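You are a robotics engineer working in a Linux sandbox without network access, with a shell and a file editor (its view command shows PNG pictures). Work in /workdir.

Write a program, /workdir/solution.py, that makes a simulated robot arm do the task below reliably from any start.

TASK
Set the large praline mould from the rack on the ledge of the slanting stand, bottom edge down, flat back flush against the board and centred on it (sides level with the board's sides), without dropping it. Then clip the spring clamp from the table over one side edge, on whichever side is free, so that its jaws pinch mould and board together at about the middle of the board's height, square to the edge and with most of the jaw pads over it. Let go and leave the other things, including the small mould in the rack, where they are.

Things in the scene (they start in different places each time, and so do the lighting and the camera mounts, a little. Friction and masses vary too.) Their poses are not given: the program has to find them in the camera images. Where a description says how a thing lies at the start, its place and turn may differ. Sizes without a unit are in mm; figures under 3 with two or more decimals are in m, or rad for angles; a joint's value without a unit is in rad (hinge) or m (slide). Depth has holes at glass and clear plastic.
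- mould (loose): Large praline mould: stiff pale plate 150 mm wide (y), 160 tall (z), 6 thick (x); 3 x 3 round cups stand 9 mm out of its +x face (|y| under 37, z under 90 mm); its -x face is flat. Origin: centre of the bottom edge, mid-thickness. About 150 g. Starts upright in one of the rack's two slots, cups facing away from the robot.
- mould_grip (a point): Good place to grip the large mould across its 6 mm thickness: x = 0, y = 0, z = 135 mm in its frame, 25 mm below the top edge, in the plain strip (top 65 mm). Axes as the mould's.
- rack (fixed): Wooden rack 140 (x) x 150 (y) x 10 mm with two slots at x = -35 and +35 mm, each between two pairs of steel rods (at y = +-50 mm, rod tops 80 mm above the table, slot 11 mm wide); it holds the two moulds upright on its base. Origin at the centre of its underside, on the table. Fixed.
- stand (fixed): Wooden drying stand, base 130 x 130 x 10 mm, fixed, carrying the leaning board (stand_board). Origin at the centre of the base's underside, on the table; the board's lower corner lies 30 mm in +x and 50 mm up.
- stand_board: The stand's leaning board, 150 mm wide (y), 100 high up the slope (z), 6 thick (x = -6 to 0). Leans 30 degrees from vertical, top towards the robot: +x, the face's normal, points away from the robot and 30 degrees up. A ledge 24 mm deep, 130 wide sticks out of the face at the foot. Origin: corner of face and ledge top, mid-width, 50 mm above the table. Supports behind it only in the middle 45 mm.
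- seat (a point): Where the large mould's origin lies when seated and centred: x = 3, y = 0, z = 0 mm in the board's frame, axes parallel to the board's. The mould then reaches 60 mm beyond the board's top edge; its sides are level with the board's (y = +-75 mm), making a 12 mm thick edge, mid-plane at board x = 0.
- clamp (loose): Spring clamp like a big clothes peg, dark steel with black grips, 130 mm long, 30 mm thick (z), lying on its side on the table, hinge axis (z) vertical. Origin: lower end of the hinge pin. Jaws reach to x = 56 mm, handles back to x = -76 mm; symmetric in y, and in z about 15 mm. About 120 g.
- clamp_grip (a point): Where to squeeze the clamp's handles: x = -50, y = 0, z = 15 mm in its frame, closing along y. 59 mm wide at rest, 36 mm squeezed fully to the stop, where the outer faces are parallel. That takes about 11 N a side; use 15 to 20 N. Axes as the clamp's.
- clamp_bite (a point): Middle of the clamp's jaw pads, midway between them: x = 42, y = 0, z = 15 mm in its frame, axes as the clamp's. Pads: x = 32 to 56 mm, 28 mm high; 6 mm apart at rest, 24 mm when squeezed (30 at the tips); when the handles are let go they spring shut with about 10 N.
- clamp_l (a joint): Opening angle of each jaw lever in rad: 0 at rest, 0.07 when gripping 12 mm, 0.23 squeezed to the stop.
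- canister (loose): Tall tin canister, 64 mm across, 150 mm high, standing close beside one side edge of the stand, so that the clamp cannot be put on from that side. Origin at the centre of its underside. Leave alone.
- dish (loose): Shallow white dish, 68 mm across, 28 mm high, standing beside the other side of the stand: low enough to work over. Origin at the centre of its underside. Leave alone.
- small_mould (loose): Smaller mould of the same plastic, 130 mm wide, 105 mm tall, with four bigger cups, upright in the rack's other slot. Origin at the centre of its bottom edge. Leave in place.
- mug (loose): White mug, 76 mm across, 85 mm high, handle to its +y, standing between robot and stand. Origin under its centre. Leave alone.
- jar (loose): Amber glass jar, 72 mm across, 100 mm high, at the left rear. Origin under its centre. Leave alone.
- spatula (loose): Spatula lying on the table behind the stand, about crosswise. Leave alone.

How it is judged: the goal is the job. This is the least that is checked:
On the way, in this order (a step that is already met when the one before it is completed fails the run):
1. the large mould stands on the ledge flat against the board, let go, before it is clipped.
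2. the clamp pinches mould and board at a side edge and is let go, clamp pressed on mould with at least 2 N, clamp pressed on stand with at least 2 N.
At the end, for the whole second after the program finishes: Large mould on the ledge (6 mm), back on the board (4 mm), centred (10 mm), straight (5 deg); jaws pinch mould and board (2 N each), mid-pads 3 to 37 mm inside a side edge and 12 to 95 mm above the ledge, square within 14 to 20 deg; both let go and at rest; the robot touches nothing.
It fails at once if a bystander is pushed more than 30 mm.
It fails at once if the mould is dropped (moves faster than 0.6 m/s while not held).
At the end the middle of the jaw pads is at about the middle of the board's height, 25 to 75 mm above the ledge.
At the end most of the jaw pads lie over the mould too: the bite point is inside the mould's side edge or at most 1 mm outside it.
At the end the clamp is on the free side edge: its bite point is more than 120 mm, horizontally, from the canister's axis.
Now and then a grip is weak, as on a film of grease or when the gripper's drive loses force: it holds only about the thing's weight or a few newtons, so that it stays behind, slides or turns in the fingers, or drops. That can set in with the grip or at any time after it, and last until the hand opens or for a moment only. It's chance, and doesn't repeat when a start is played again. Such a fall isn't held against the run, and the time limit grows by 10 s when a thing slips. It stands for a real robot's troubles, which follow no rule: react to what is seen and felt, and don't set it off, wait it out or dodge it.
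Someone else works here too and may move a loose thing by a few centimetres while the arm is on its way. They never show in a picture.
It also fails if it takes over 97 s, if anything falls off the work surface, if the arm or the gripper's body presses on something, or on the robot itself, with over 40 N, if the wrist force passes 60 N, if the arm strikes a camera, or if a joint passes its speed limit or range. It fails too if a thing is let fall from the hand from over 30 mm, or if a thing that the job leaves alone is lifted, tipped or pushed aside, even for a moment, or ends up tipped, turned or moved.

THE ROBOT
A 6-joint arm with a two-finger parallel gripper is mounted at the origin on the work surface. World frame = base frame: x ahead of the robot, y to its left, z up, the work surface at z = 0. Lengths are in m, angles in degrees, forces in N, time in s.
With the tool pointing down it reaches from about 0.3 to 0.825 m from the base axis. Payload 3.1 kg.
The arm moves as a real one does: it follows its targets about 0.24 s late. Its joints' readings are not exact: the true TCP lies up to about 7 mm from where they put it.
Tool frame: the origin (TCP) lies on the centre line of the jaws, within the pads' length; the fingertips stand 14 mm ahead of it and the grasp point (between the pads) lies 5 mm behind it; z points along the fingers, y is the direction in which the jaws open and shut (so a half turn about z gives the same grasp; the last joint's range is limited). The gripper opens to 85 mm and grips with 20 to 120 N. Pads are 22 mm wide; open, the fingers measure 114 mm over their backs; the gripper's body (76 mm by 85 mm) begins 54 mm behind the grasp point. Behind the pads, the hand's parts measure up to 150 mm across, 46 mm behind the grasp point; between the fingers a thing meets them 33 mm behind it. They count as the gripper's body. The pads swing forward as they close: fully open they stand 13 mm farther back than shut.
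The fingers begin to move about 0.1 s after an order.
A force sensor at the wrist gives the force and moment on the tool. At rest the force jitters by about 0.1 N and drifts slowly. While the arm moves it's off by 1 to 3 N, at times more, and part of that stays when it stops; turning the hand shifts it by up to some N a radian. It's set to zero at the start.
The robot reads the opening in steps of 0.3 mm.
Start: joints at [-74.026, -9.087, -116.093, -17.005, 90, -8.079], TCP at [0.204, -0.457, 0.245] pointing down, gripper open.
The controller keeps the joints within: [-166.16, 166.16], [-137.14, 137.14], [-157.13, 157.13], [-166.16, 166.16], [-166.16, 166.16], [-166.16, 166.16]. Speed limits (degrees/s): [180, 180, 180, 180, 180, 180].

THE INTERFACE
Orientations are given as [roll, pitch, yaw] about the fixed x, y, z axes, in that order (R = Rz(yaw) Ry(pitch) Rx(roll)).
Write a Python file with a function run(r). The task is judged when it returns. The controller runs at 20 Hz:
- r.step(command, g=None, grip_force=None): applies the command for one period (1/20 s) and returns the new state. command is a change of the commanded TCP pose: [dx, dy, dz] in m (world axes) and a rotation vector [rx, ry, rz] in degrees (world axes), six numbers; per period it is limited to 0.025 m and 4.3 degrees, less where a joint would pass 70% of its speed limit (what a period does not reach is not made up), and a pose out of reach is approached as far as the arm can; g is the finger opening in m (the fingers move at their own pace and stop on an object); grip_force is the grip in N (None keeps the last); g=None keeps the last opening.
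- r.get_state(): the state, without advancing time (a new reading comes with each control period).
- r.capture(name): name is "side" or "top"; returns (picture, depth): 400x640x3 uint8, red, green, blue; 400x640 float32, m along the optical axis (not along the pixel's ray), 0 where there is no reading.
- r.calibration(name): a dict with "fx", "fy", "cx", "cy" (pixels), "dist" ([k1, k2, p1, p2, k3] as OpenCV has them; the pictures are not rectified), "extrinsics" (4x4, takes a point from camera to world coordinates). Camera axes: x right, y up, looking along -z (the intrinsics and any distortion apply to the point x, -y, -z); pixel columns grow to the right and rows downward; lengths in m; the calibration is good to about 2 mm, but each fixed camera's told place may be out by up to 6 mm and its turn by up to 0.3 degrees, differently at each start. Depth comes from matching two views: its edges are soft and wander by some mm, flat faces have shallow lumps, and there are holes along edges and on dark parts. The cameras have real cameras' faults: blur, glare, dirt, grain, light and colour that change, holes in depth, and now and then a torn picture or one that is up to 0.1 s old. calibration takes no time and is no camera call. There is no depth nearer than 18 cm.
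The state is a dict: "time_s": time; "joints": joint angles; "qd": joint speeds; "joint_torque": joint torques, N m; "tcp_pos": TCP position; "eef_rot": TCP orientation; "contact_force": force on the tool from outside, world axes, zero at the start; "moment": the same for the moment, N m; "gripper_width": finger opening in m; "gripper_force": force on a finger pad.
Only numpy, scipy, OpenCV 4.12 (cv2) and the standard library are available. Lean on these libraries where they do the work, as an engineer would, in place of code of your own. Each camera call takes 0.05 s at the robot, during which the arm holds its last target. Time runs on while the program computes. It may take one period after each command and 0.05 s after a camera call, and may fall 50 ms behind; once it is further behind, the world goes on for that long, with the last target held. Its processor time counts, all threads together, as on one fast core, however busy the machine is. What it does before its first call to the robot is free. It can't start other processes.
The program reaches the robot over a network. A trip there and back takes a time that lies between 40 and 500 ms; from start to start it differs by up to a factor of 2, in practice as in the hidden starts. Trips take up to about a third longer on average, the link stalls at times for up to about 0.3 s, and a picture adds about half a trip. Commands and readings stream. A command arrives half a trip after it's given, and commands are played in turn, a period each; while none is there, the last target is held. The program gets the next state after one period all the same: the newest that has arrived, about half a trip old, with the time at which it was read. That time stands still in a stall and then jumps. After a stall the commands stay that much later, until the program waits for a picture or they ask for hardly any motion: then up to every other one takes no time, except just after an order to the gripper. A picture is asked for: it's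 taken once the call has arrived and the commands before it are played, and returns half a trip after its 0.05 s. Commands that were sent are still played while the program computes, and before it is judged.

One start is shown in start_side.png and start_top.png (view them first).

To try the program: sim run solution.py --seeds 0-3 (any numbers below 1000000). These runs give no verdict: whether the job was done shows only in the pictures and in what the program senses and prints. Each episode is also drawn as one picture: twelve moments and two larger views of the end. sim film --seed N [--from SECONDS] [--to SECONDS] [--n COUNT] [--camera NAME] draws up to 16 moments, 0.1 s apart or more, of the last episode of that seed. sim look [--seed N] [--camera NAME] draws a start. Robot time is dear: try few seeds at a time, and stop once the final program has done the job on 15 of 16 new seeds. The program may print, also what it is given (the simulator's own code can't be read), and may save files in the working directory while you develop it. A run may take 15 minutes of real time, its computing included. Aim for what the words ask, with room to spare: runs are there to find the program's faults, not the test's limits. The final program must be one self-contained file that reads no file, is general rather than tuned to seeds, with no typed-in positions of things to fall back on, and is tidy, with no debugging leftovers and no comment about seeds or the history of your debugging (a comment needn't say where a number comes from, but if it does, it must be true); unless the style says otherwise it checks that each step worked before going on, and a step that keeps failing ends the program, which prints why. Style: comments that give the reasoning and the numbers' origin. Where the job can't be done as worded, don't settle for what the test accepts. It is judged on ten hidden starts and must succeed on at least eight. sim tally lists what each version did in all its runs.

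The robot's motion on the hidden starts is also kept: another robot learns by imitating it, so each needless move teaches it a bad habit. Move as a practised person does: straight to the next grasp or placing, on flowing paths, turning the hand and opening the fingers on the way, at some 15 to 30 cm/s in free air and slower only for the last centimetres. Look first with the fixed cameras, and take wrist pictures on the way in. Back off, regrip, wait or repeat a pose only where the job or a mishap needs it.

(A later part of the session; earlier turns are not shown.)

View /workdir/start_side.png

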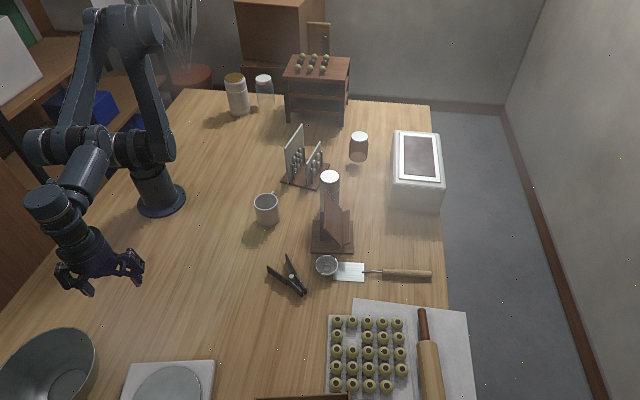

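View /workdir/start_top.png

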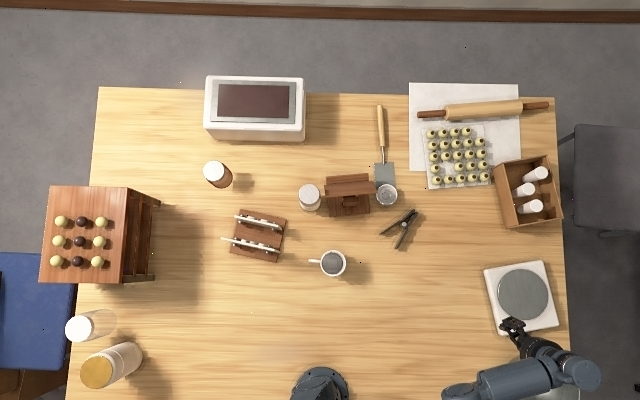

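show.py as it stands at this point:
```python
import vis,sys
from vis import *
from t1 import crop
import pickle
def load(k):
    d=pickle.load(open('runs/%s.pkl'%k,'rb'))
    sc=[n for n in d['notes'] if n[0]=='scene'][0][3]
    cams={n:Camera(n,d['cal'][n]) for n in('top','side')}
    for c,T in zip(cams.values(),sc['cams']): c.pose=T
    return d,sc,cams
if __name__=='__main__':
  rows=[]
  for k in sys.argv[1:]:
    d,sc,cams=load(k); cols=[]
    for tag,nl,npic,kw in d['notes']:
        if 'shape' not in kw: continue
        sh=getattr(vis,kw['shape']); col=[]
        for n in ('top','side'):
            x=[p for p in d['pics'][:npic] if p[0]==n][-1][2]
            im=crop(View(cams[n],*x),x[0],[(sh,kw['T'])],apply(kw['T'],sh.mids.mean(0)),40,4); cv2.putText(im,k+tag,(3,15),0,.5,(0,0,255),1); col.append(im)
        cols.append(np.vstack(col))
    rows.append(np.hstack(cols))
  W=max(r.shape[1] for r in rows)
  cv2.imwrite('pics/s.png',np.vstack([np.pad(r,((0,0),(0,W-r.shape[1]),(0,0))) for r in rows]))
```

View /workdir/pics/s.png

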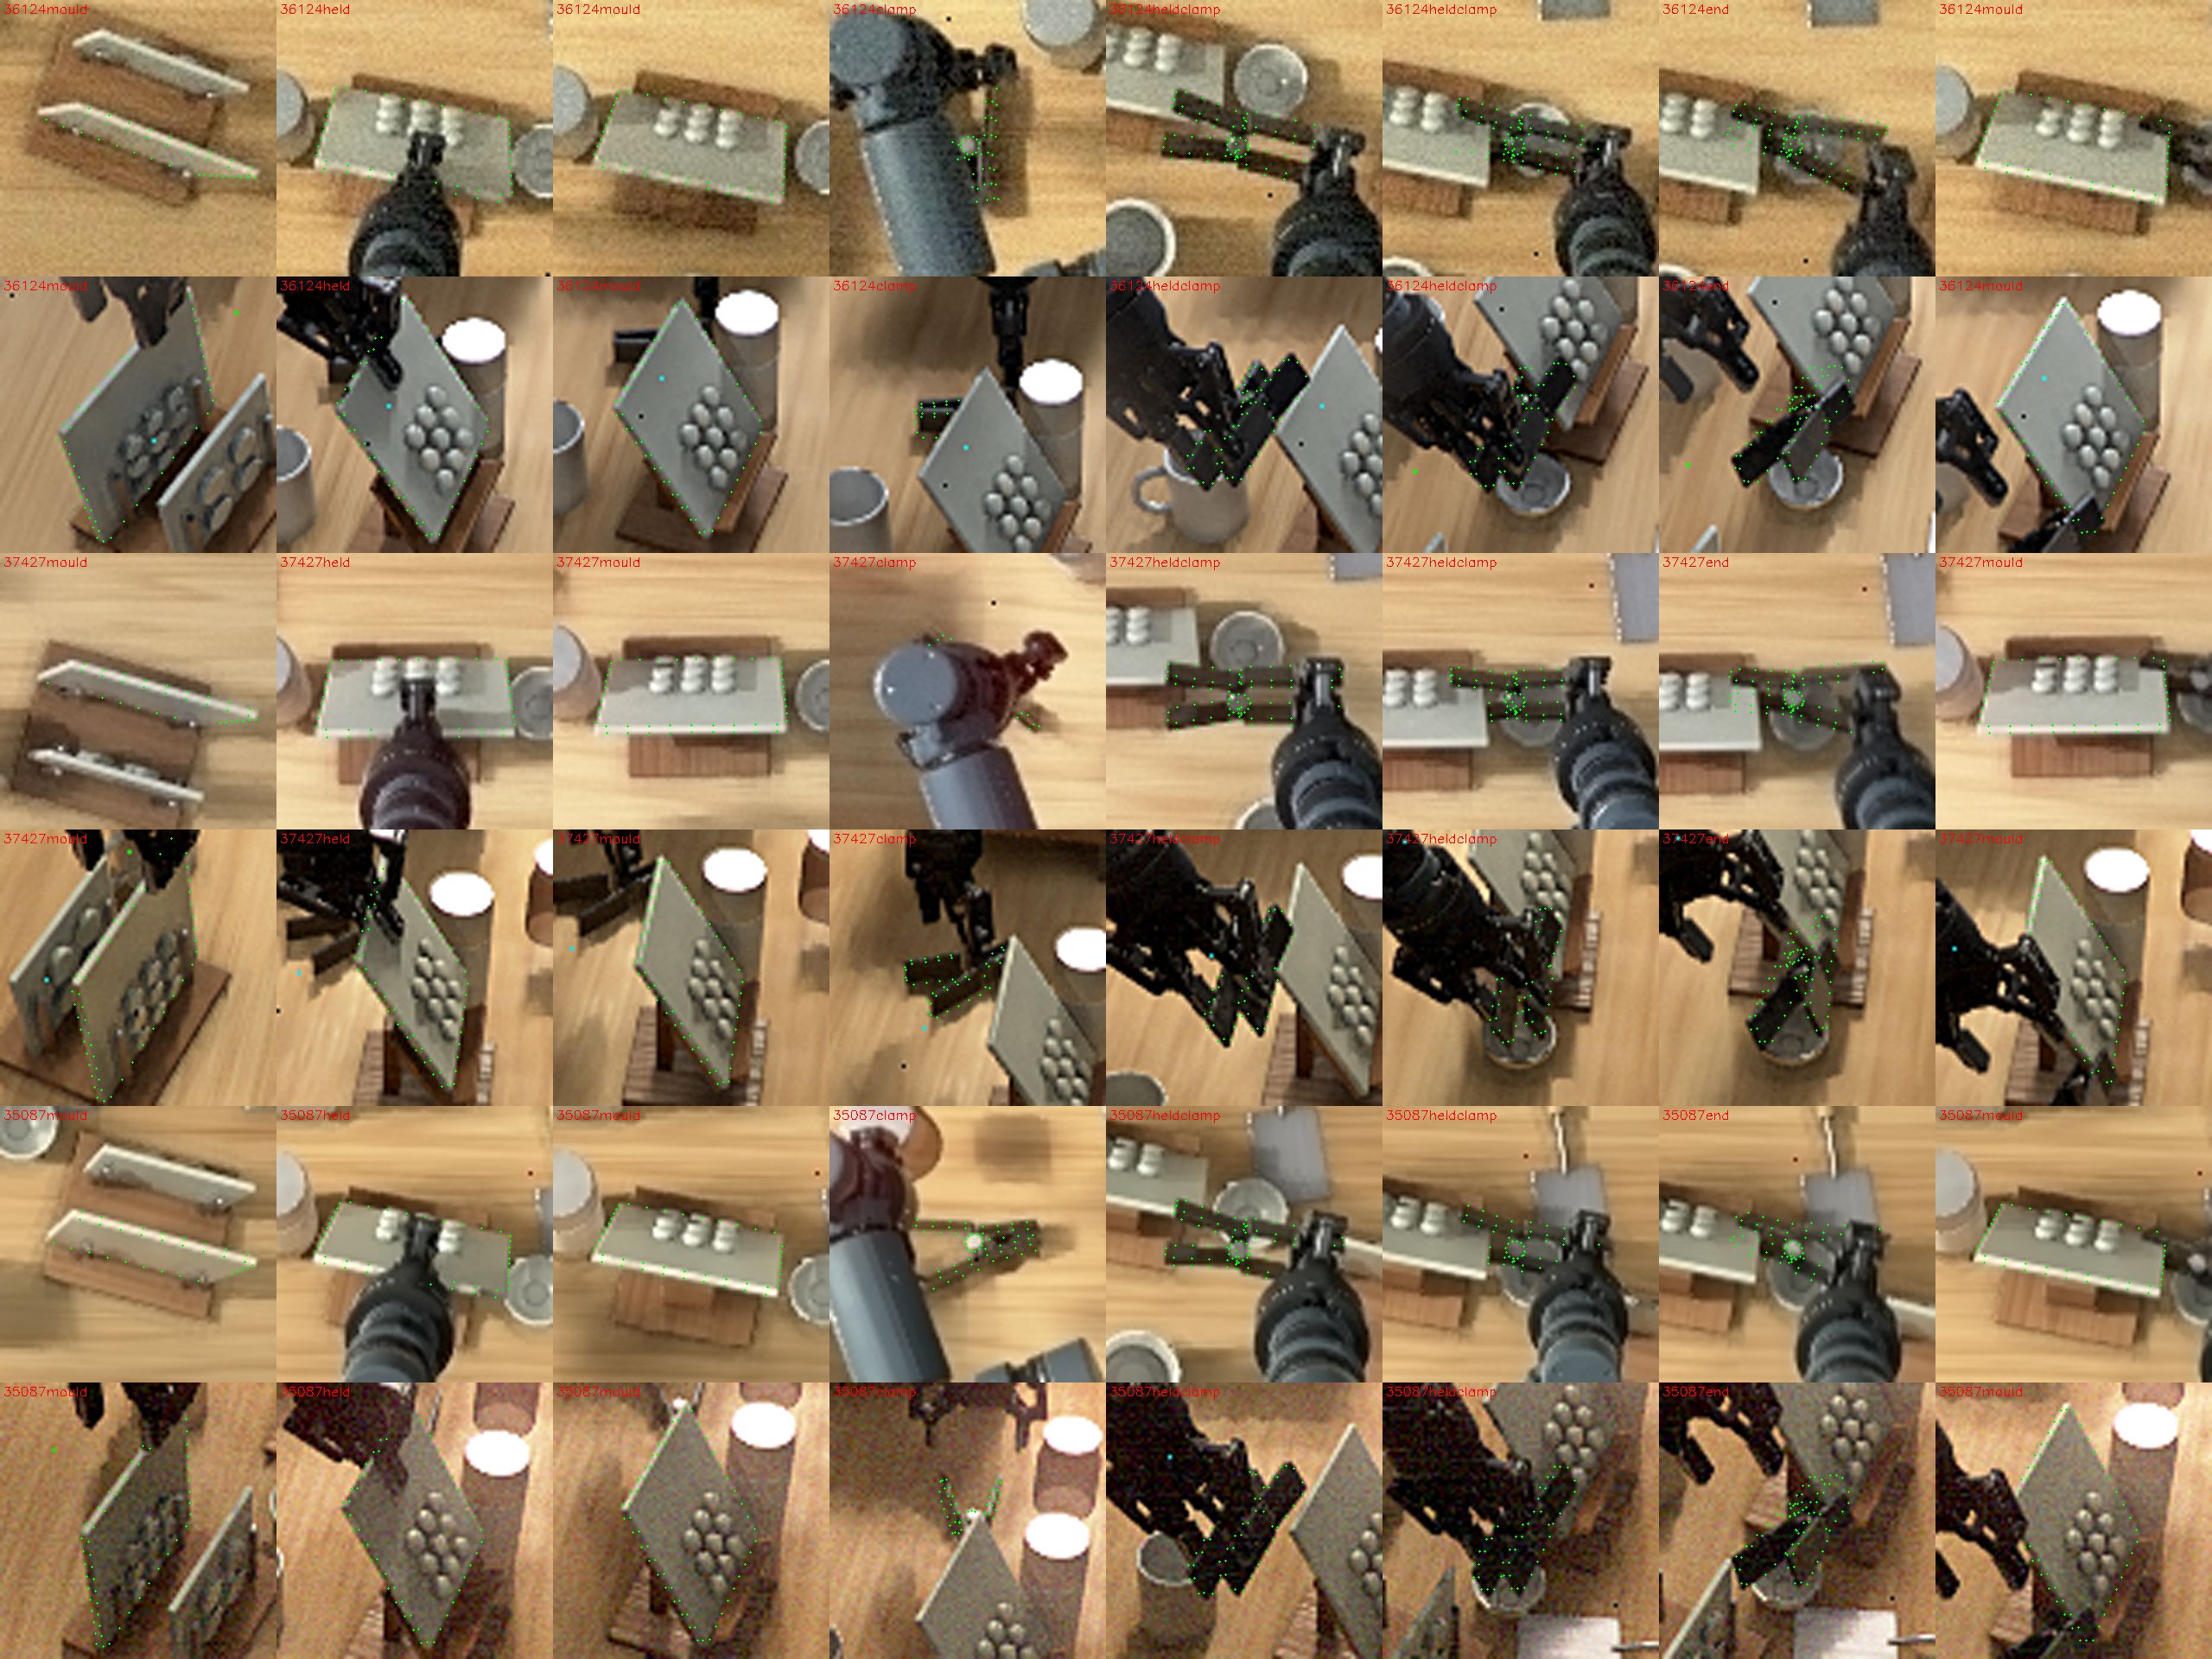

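```bash
cd /workdir; cat > t5.py <<'E'
from show import *
np.set_printoptions(suppress=True,precision=1,linewidth=200)
def fk(q):
    q=np.radians(q)
    return pose((0,0,.234),(0,0,q[0]))@pose(rotvec=(0,q[1],0))@pose((0,0,.338),(0,-q[2],0))@pose((0,0,.356),(0,q[3],0))@pose((0,.07,.208),(0,0,q[4]-np.pi/2))@pose(rotvec=(0,np.pi/2,0))@pose((0,0,.219),(0,0,q[5]+np.pi))
q0=np.array([-74.026, -9.087, -116.093, -17.005, 90, -8.079])
def tcp(s): return pose(s['tcp_pos'],Rotation.from_euler('xyz',s['eef_rot'],degrees=True).as_rotvec())
rows=[]
for k in ('36732','34981','36124','37427','35087'):
    d,sc,cams=load(k); off=d['s0']['joints']-q0; row=[]
    for tag,nl,npic,kw in d['notes']:
        if tag in('held','heldclamp','mould','clamp'):
            s=d['pics'][npic-1][3]; e=(fk(s['joints']-off)-fk(s['joints']))[:3,3]*1e3
            print(k,tag,'chk',twist(inv(tcp(s))@fk(s['joints']))*[1e3,1e3,1e3,57,57,57],'err',e,'board',e@(sc['S']@BOARD)[:3,:3], 'seen',(twist(inv(kw['T'])@tcp(s))*1e3)[:3])
        if tag=='held':
            F=Shape([box((-11,11),(-17,17),(-25,14))])
            for n in('top','side'):
                x=[p for p in d['pics'][:npic] if p[0]==n][-1][2]
                row.append(crop(View(cams[n],*x),x[0],[(F,tcp(s))],tcp(s)[:3,3],20,8))
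        if tag=='end':
            for n in('top','side'):
                x=[p for p in d['pics'][:npic] if p[0]==n][-1][2]
                for it in ([],[(CLAMP_BITING,kw['T'])]):
                    row.append(crop(View(cams[n],*x),(255*(x[0]/255)**.6).astype(np.uint8),it,kw['T'][:3,3],32,5))
    rows.append(np.hstack(row))
cv2.imwrite('pics/s.png',np.vstack(rows))
E
python3 t5.py
```

View /workdir/pics/s.png

```text
36732 mould chk [ 0.3  0.1  0.6 -0.   0.   0. ] err [ 1.3 -1.6  4.2] board [ 3.5 -1.3  2.8] seen [  0.7  -2.2 187.6]
36732 held chk [ 0.3 -0.1  0.4 -0.   0.   0. ] err [ 0.8 -0.8  5.5] board [ 3.6 -0.7  4.3] seen [ -4.3  -2.7 137.2]
36732 clamp chk [0.2 0.2 0.5 0.  0.  0. ] err [2.7 0.5 4.8] board [4.6 1.1 2.9] seen [-54.2  -6.1  88.6]
36732 heldclamp chk [ 0.2 -0.3  0.4 -0.   0.   0. ] err [ 1.6 -0.5  6. ] board [ 4.5 -0.2  4.4] seen [-43.6  -6.4  33.4]
34981 mould chk [0.3 0.1 0.6 0.  0.  0. ] err [ 1.4 -1.7  5.2] board [ 3.5 -1.9  4. ] seen [ -2.9  -1.8 187.9]
34981 held chk [ 0.3 -0.   0.3  0.   0.   0. ] err [ 0.9 -0.9  5.4] board [ 3.3 -1.   4.3] seen [  0.   -1.5 131.2]
34981 clamp chk [0.  0.3 0.5 0.  0.  0. ] err [2.7 0.1 5.1] board [ 4.9 -0.5  3.1] seen [-45.3   4.5  91.4]
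34981 heldclamp chk [-0.3  0.2  0.4 -0.   0.   0. ] err [ 1.6 -0.4  5.7] board [ 4.1 -0.7  4.1] seen [-54.3  -1.4  28.8]
36124 mould chk [ 0.3  0.1  0.6  0.  -0.   0. ] err [ 1.  -1.7  4.3] board [ 3.3 -1.5  3.1] seen [  1.5  -0.1 207.9]
36124 held chk [ 0.3 -0.2  0.4  0.   0.   0. ] err [ 0.9 -0.7  5. ] board [ 3.4 -0.5  3.8] seen [ -8.1  -6.5 137. ]
36124 mould chk [ 0.1  0.3  0.5  0.  -0.   0. ] err [2.8 0.3 4.6] board [4.6 0.8 2.7] seen [-90.8 211.5  83.8]
36124 clamp chk [ 0.1  0.3  0.5  0.  -0.   0. ] err [2.8 0.3 4.6] board [4.6 0.8 2.7] seen [-37.6 -11.7  80.6]
36124 heldclamp chk [ 0.3 -0.   0.4 -0.   0.   0. ] err [ 0.5 -0.9  4.7] board [ 2.9 -0.8  3.7] seen [-61.9   9.9  23.1]
36124 heldclamp chk [ 0.3 -0.2  0.3  0.  -0.   0. ] err [ 1.2 -1.3  4.9] board [ 3.7 -1.1  3.6] seen [-63.6   8.3  25.7]
36124 mould chk [ 0.3 -0.1  0.3  0.   0.   0. ] err [ 0.8 -1.1  4.7] board [ 3.2 -1.   3.6] seen [  -9.5 -165.2  144.9]
37427 mould chk [ 0.3  0.1  0.6  0.  -0.   0. ] err [ 1.2 -1.7  4.5] board [ 3.2 -1.7  3.4] seen [ -1.1   1.1 205.4]
37427 held chk [ 0.3 -0.1  0.4  0.  -0.   0. ] err [ 1.  -0.7  5.3] board [ 3.4 -0.7  4.1] seen [ -5.9  -0.4 134.6]
37427 mould chk [0.  0.3 0.5 0.  0.  0. ] err [2.7 0.5 4.5] board [4.6 0.4 2.5] seen [-131.8  187.2  108.9]
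37427 clamp chk [0.  0.3 0.5 0.  0.  0. ] err [2.7 0.5 4.5] board [4.6 0.4 2.5] seen [-46.5 -21.6  81.5]
37427 heldclamp chk [-0.3  0.   0.4  0.   0.   0. ] err [ 0.7 -0.9  5. ] board [ 3.1 -0.9  4. ] seen [-48.1   4.5  23.9]
37427 heldclamp chk [-0.3  0.2  0.3  0.   0.   0. ] err [ 1.4 -1.2  5.3] board [ 3.8 -1.2  4. ] seen [-47.7   6.7  23.1]
37427 mould chk [-0.3  0.1  0.3 -0.  -0.   0. ] err [ 0.9 -1.   5.1] board [ 3.3 -1.1  4. ] seen [  -4.3 -152.6  145.7]
35087 mould chk [0.3 0.1 0.6 0.  0.  0. ] err [ 1.3 -1.6  4.7] board [ 3.7 -1.3  3.2] seen [ -1.9   0.  205.6]
35087 held chk [ 0.3 -0.2  0.4 -0.   0.   0. ] err [ 0.9 -0.8  5.6] board [ 3.7 -0.6  4.3] seen [ -2.3   0.5 129.8]
35087 mould chk [ 0.3 -0.1  0.5 -0.  -0.   0. ] err [2.8 0.4 5.3] board [4.9 0.9 3.2] seen [-125.3  301.   105.6]
35087 clamp chk [ 0.3 -0.1  0.5 -0.  -0.   0. ] err [2.8 0.4 5.3] board [4.9 0.9 3.2] seen [-48.6   0.9  80. ]
35087 heldclamp chk [-0.3  0.1  0.4 -0.  -0.   0. ] err [ 0.5 -0.9  5.3] board [ 3.3 -0.8  4.3] seen [-43.8   0.5  21.8]
35087 heldclamp chk [-0.3  0.2  0.3 -0.  -0.   0. ] err [ 1.2 -1.2  5.7] board [ 4.1 -1.   4.2] seen [-44.6   1.1  21.8]
35087 mould chk [-0.3  0.1  0.3 -0.  -0.   0. ] err [ 0.8 -1.   5.5] board [ 3.6 -0.9  4.3] seen [  -3.6 -141.2  143.6]
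```

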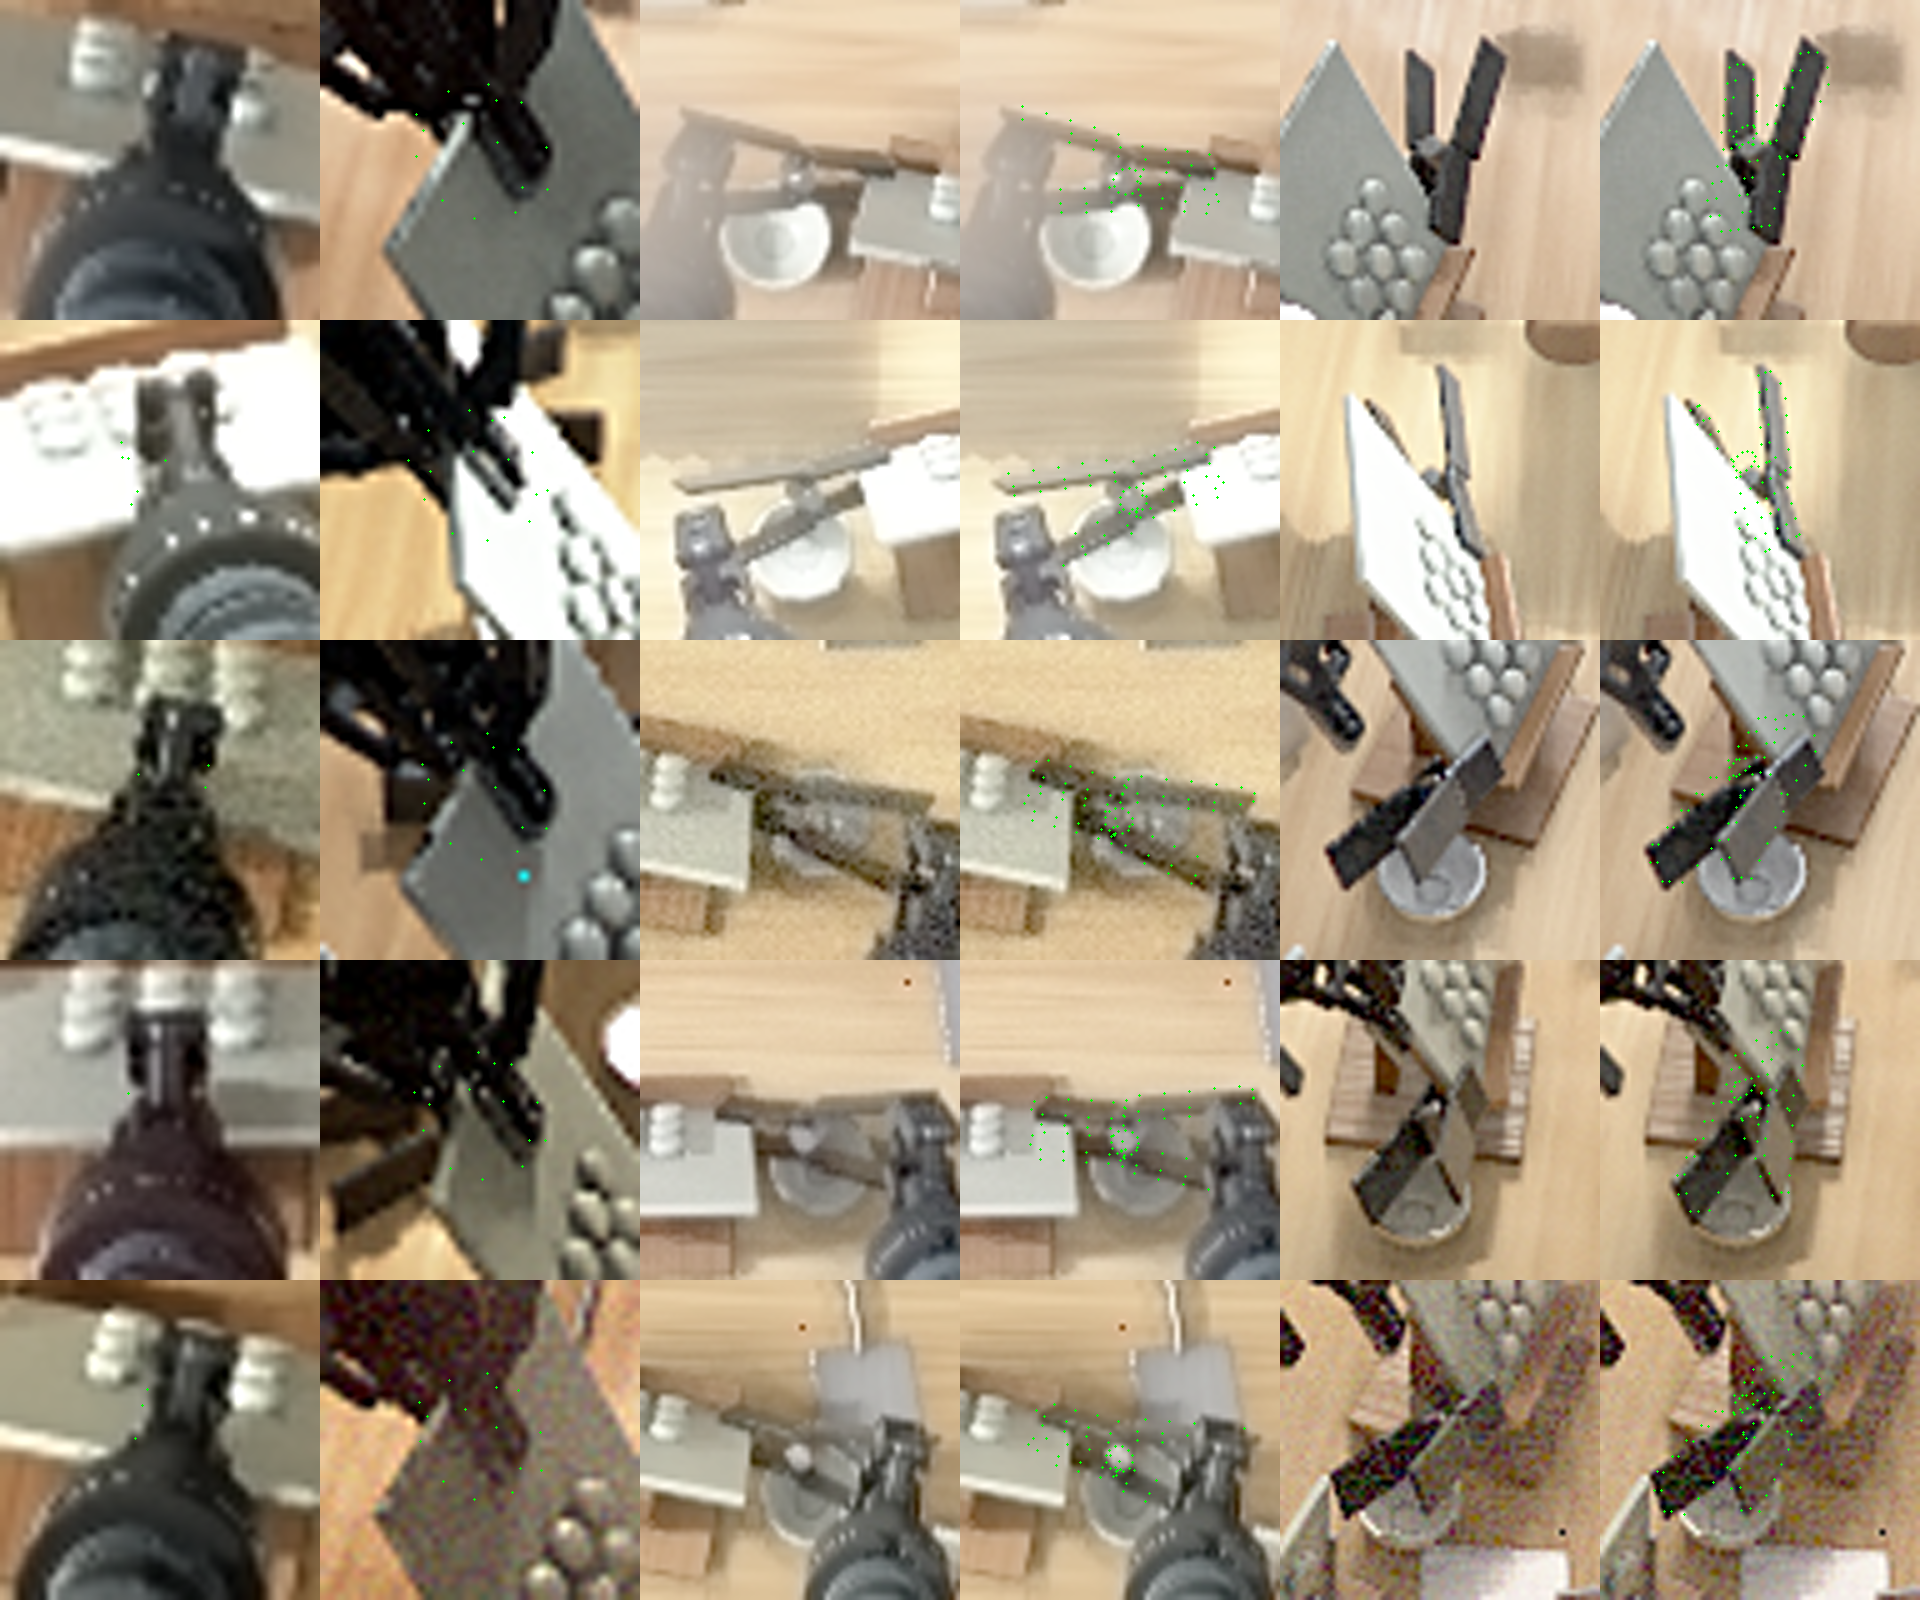

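```bash
cd /workdir; cat > t6.py <<'E'
from show import *
rows=[]
def wire(im,view,sh,T,x0,y0,S):
    for fr,lo,hi in sh.boxes:
        C=np.array(list(itertools.product(*zip(lo,hi)))); p=(view.camera.project(apply(T@fr,C))[0]-(x0,y0)+.5)*S-.5
        for i in range(8):
            for b in(1,2,4):
                if not i&b: cv2.line(im,tuple(map(int,p[i])),tuple(map(int,p[i|b])),(0,255,0),1,cv2.LINE_AA)
for k in ('36124','37427','35087'):
    d,sc,cams=load(k); T=[n for n in d['notes'] if n[0]=='heldclamp'][1][3]['T']
    for n in('top','side'):
        row=[]
        P=[p for p in d['pics'] if p[0]==n][-3:]
        for p,sh in ((P[0],None),(P[0],CLAMP_SQUEEZED),(P[1],None),(P[2],None),(P[2],CLAMP_BITING)):
            x=p[2]; v=View(cams[n],*x); c=apply(T,np.array([.01,0,.015])); R=25
            im=crop(v,(255*(x[0]/255)**.6).astype(np.uint8),[],c,R,8)[60:-20]
            cc=v.camera.project(c)[0]
            if sh: wire(im,v,sh,T,int(cc[0]-R),int(cc[1]-R)+7.5,8)
            row.append(im)
        rows.append(np.hstack(row))
cv2.imwrite('pics/s.png',np.vstack(rows))
E
python3 t6.py
```

View /workdir/pics/s.png

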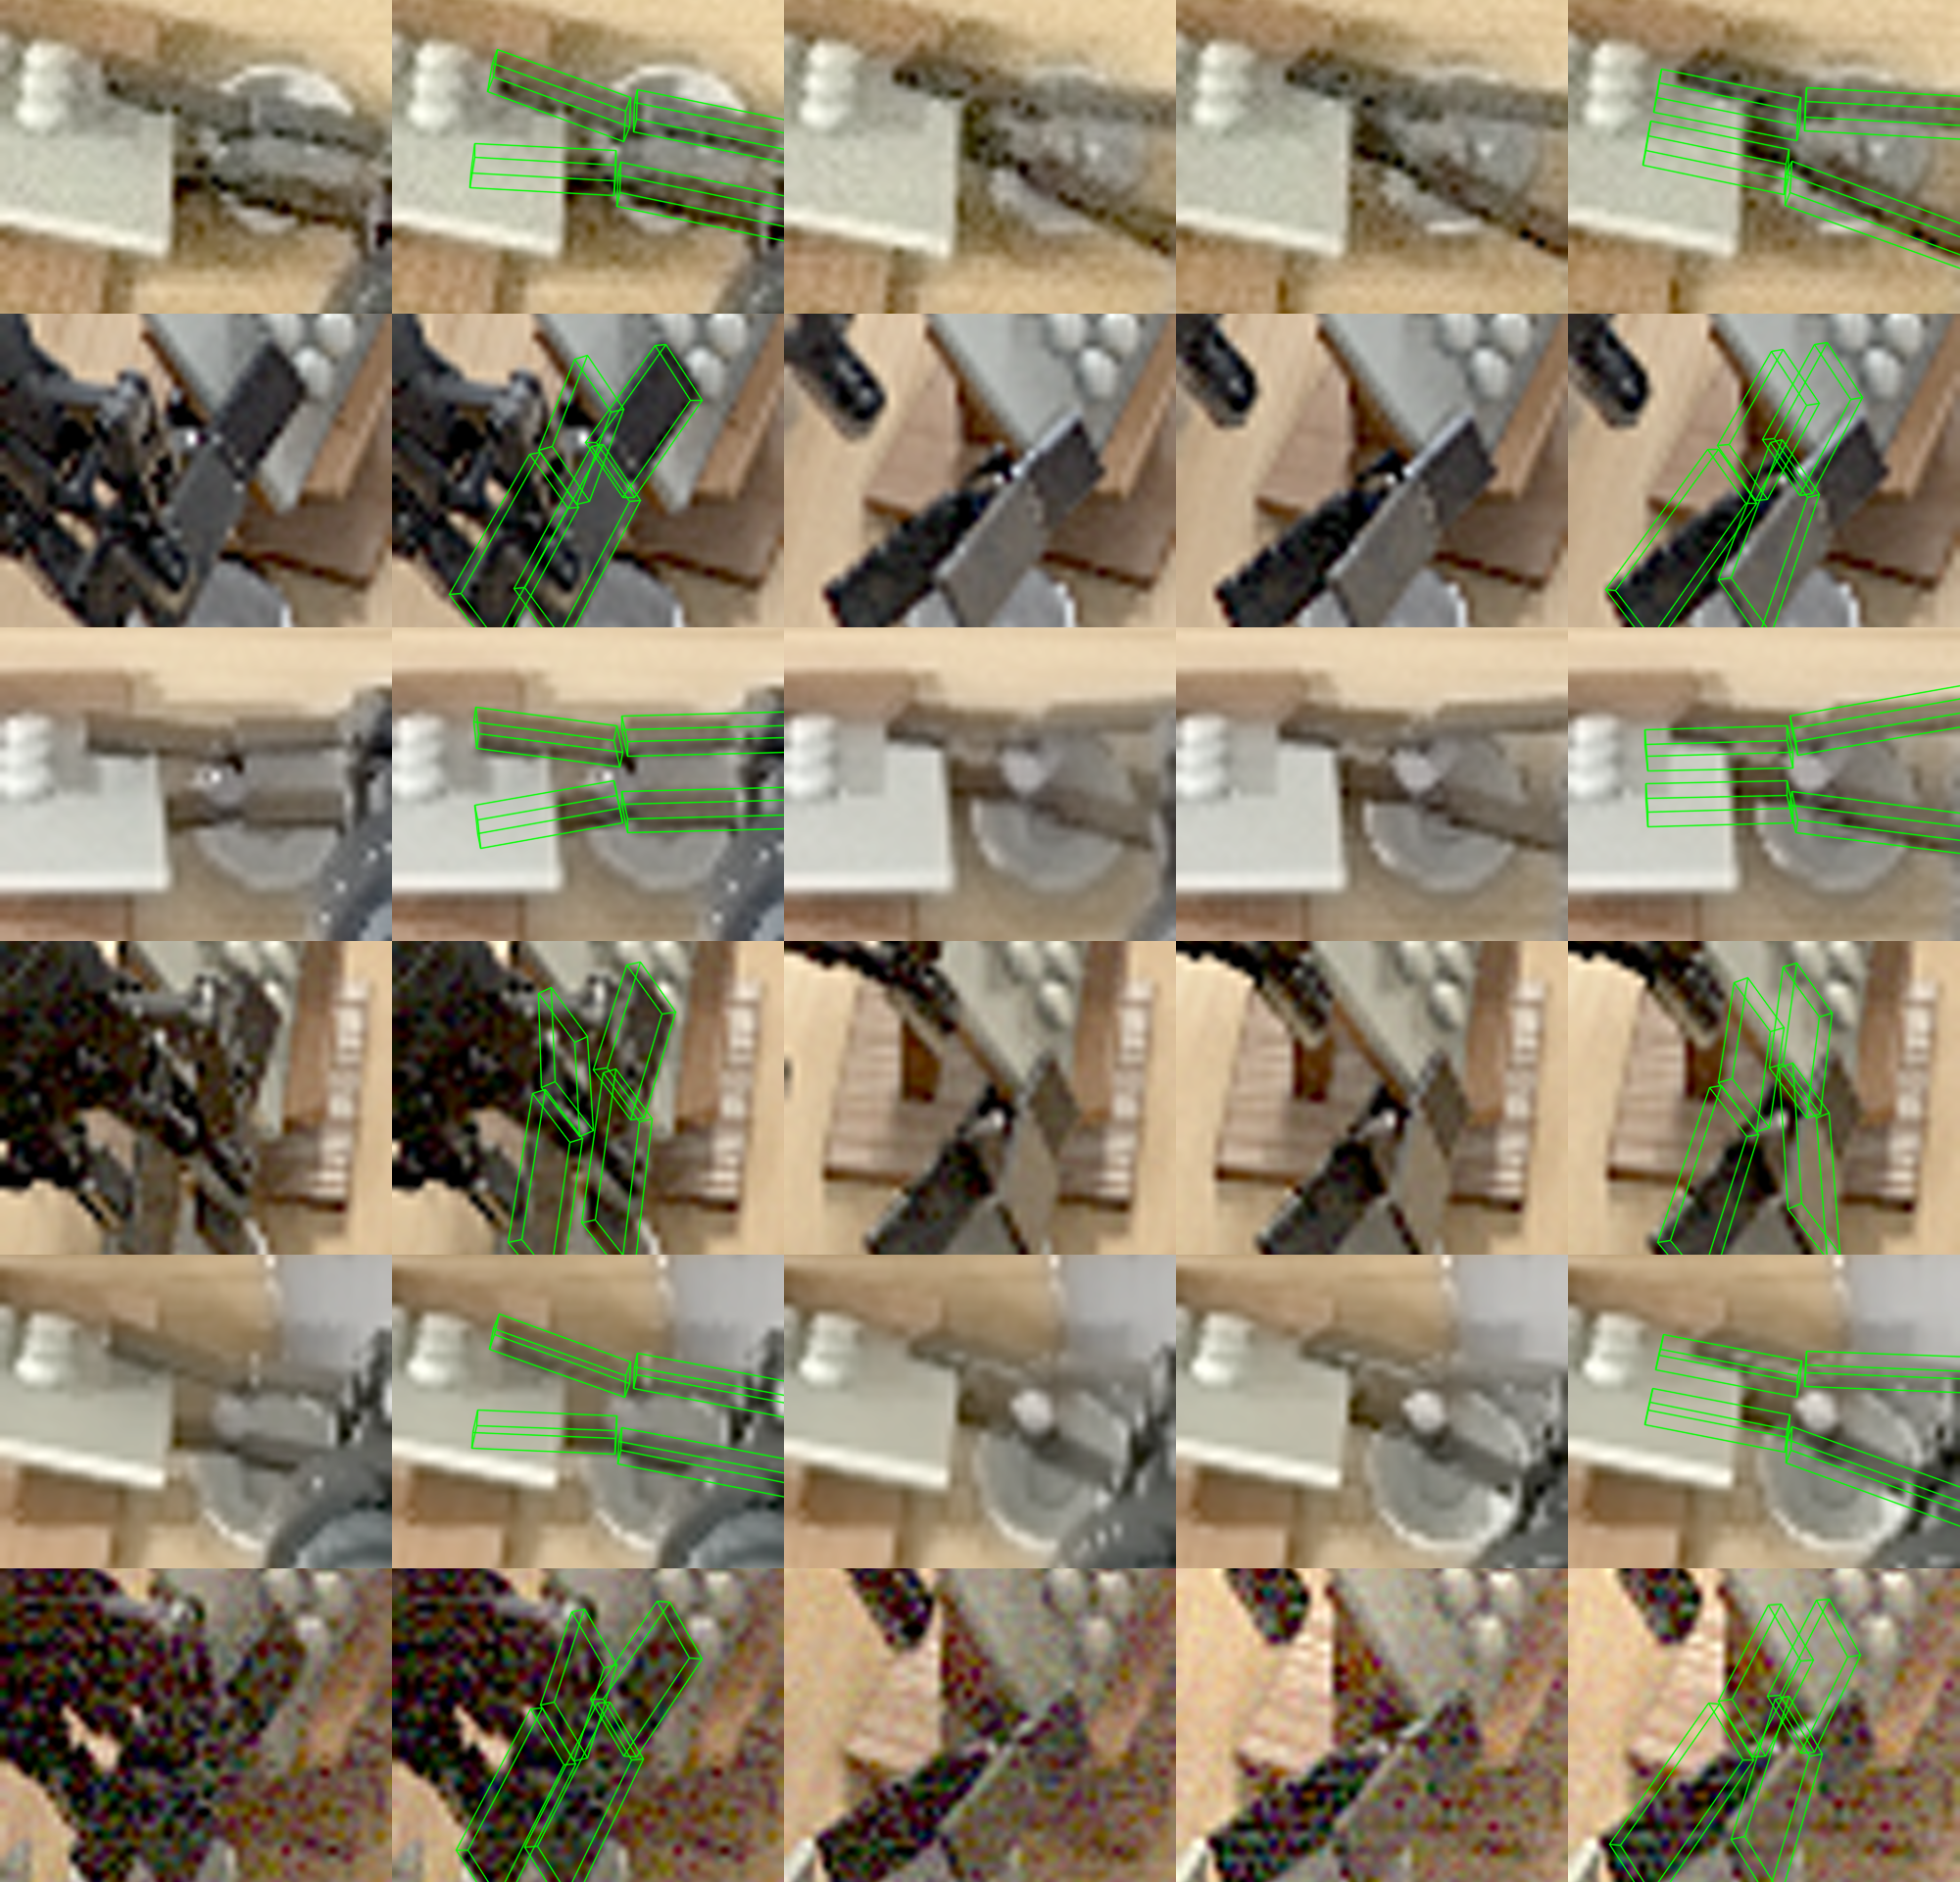

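```bash
cd /workdir; cat > t7.py <<'E'
from show import *
for k,t in (('36124',12.5),('37427',8.5)):
    d,sc,cams=load(k)
    print([(round(s['time_s'],1),round(np.linalg.norm(s['tcp_pos']-sc['K'][:3,3]),3)) for _,_,s in d['log'][::4] if t-2<s['time_s']<t+.5])
# tears: row-wise change against the first picture, in a strip with no arm
import glob
for f in glob.glob('runs/*.pkl'):
    d=pickle.load(open(f,'rb'))
    for n,sl in (('top',np.s_[:,20:130]),('side',np.s_[:,470:630])):
        P=[p[2][0][sl].astype(np.float32).mean(2) for p in d['pics'] if p[0]==n]
        ref=np.median(P,0)
        print(f,n,[tuple(round(cv2.phaseCorrelate(ref[a:a+100].astype(float),p[a:a+100].astype(float))[0][0],1) for a in (0,100,200,300)) for p in P if max(abs(cv2.phaseCorrelate(ref[a:a+100].astype(float),p[a:a+100].astype(float))[0][0]) for a in (0,100,200,300))>.6],len(P))
E
python3 t7.py | sed 's/np.float64//g'
```

```text
[(10.6, (0.307)), (10.8, (0.308)), (11.0, (0.299)), (11.2, (0.287)), (11.4, (0.276)), (11.6, (0.266)), (11.8, (0.259)), (12.0, (0.254)), (12.2, (0.241)), (12.4, (0.213)), (12.6, (0.168))]
[(6.5, (0.441)), (6.7, (0.408)), (6.9, (0.379)), (7.1, (0.351)), (7.3, (0.323)), (7.5, (0.313)), (8.0, (0.313)), (8.2, (0.313)), (8.4, (0.308)), (8.6, (0.296)), (8.8, (0.289))]
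runs/34981.pkl top [] 6
runs/34981.pkl side [] 6
runs/35087.pkl top [] 7
runs/35087.pkl side [] 8
runs/36124.pkl top [] 7
runs/36124.pkl side [] 8
runs/37427.pkl top [] 7
runs/37427.pkl side [] 8
runs/36732.pkl top [] 6
runs/36732.pkl side [] 6
runs/35976.pkl top [] 2
runs/35976.pkl side [] 8
```

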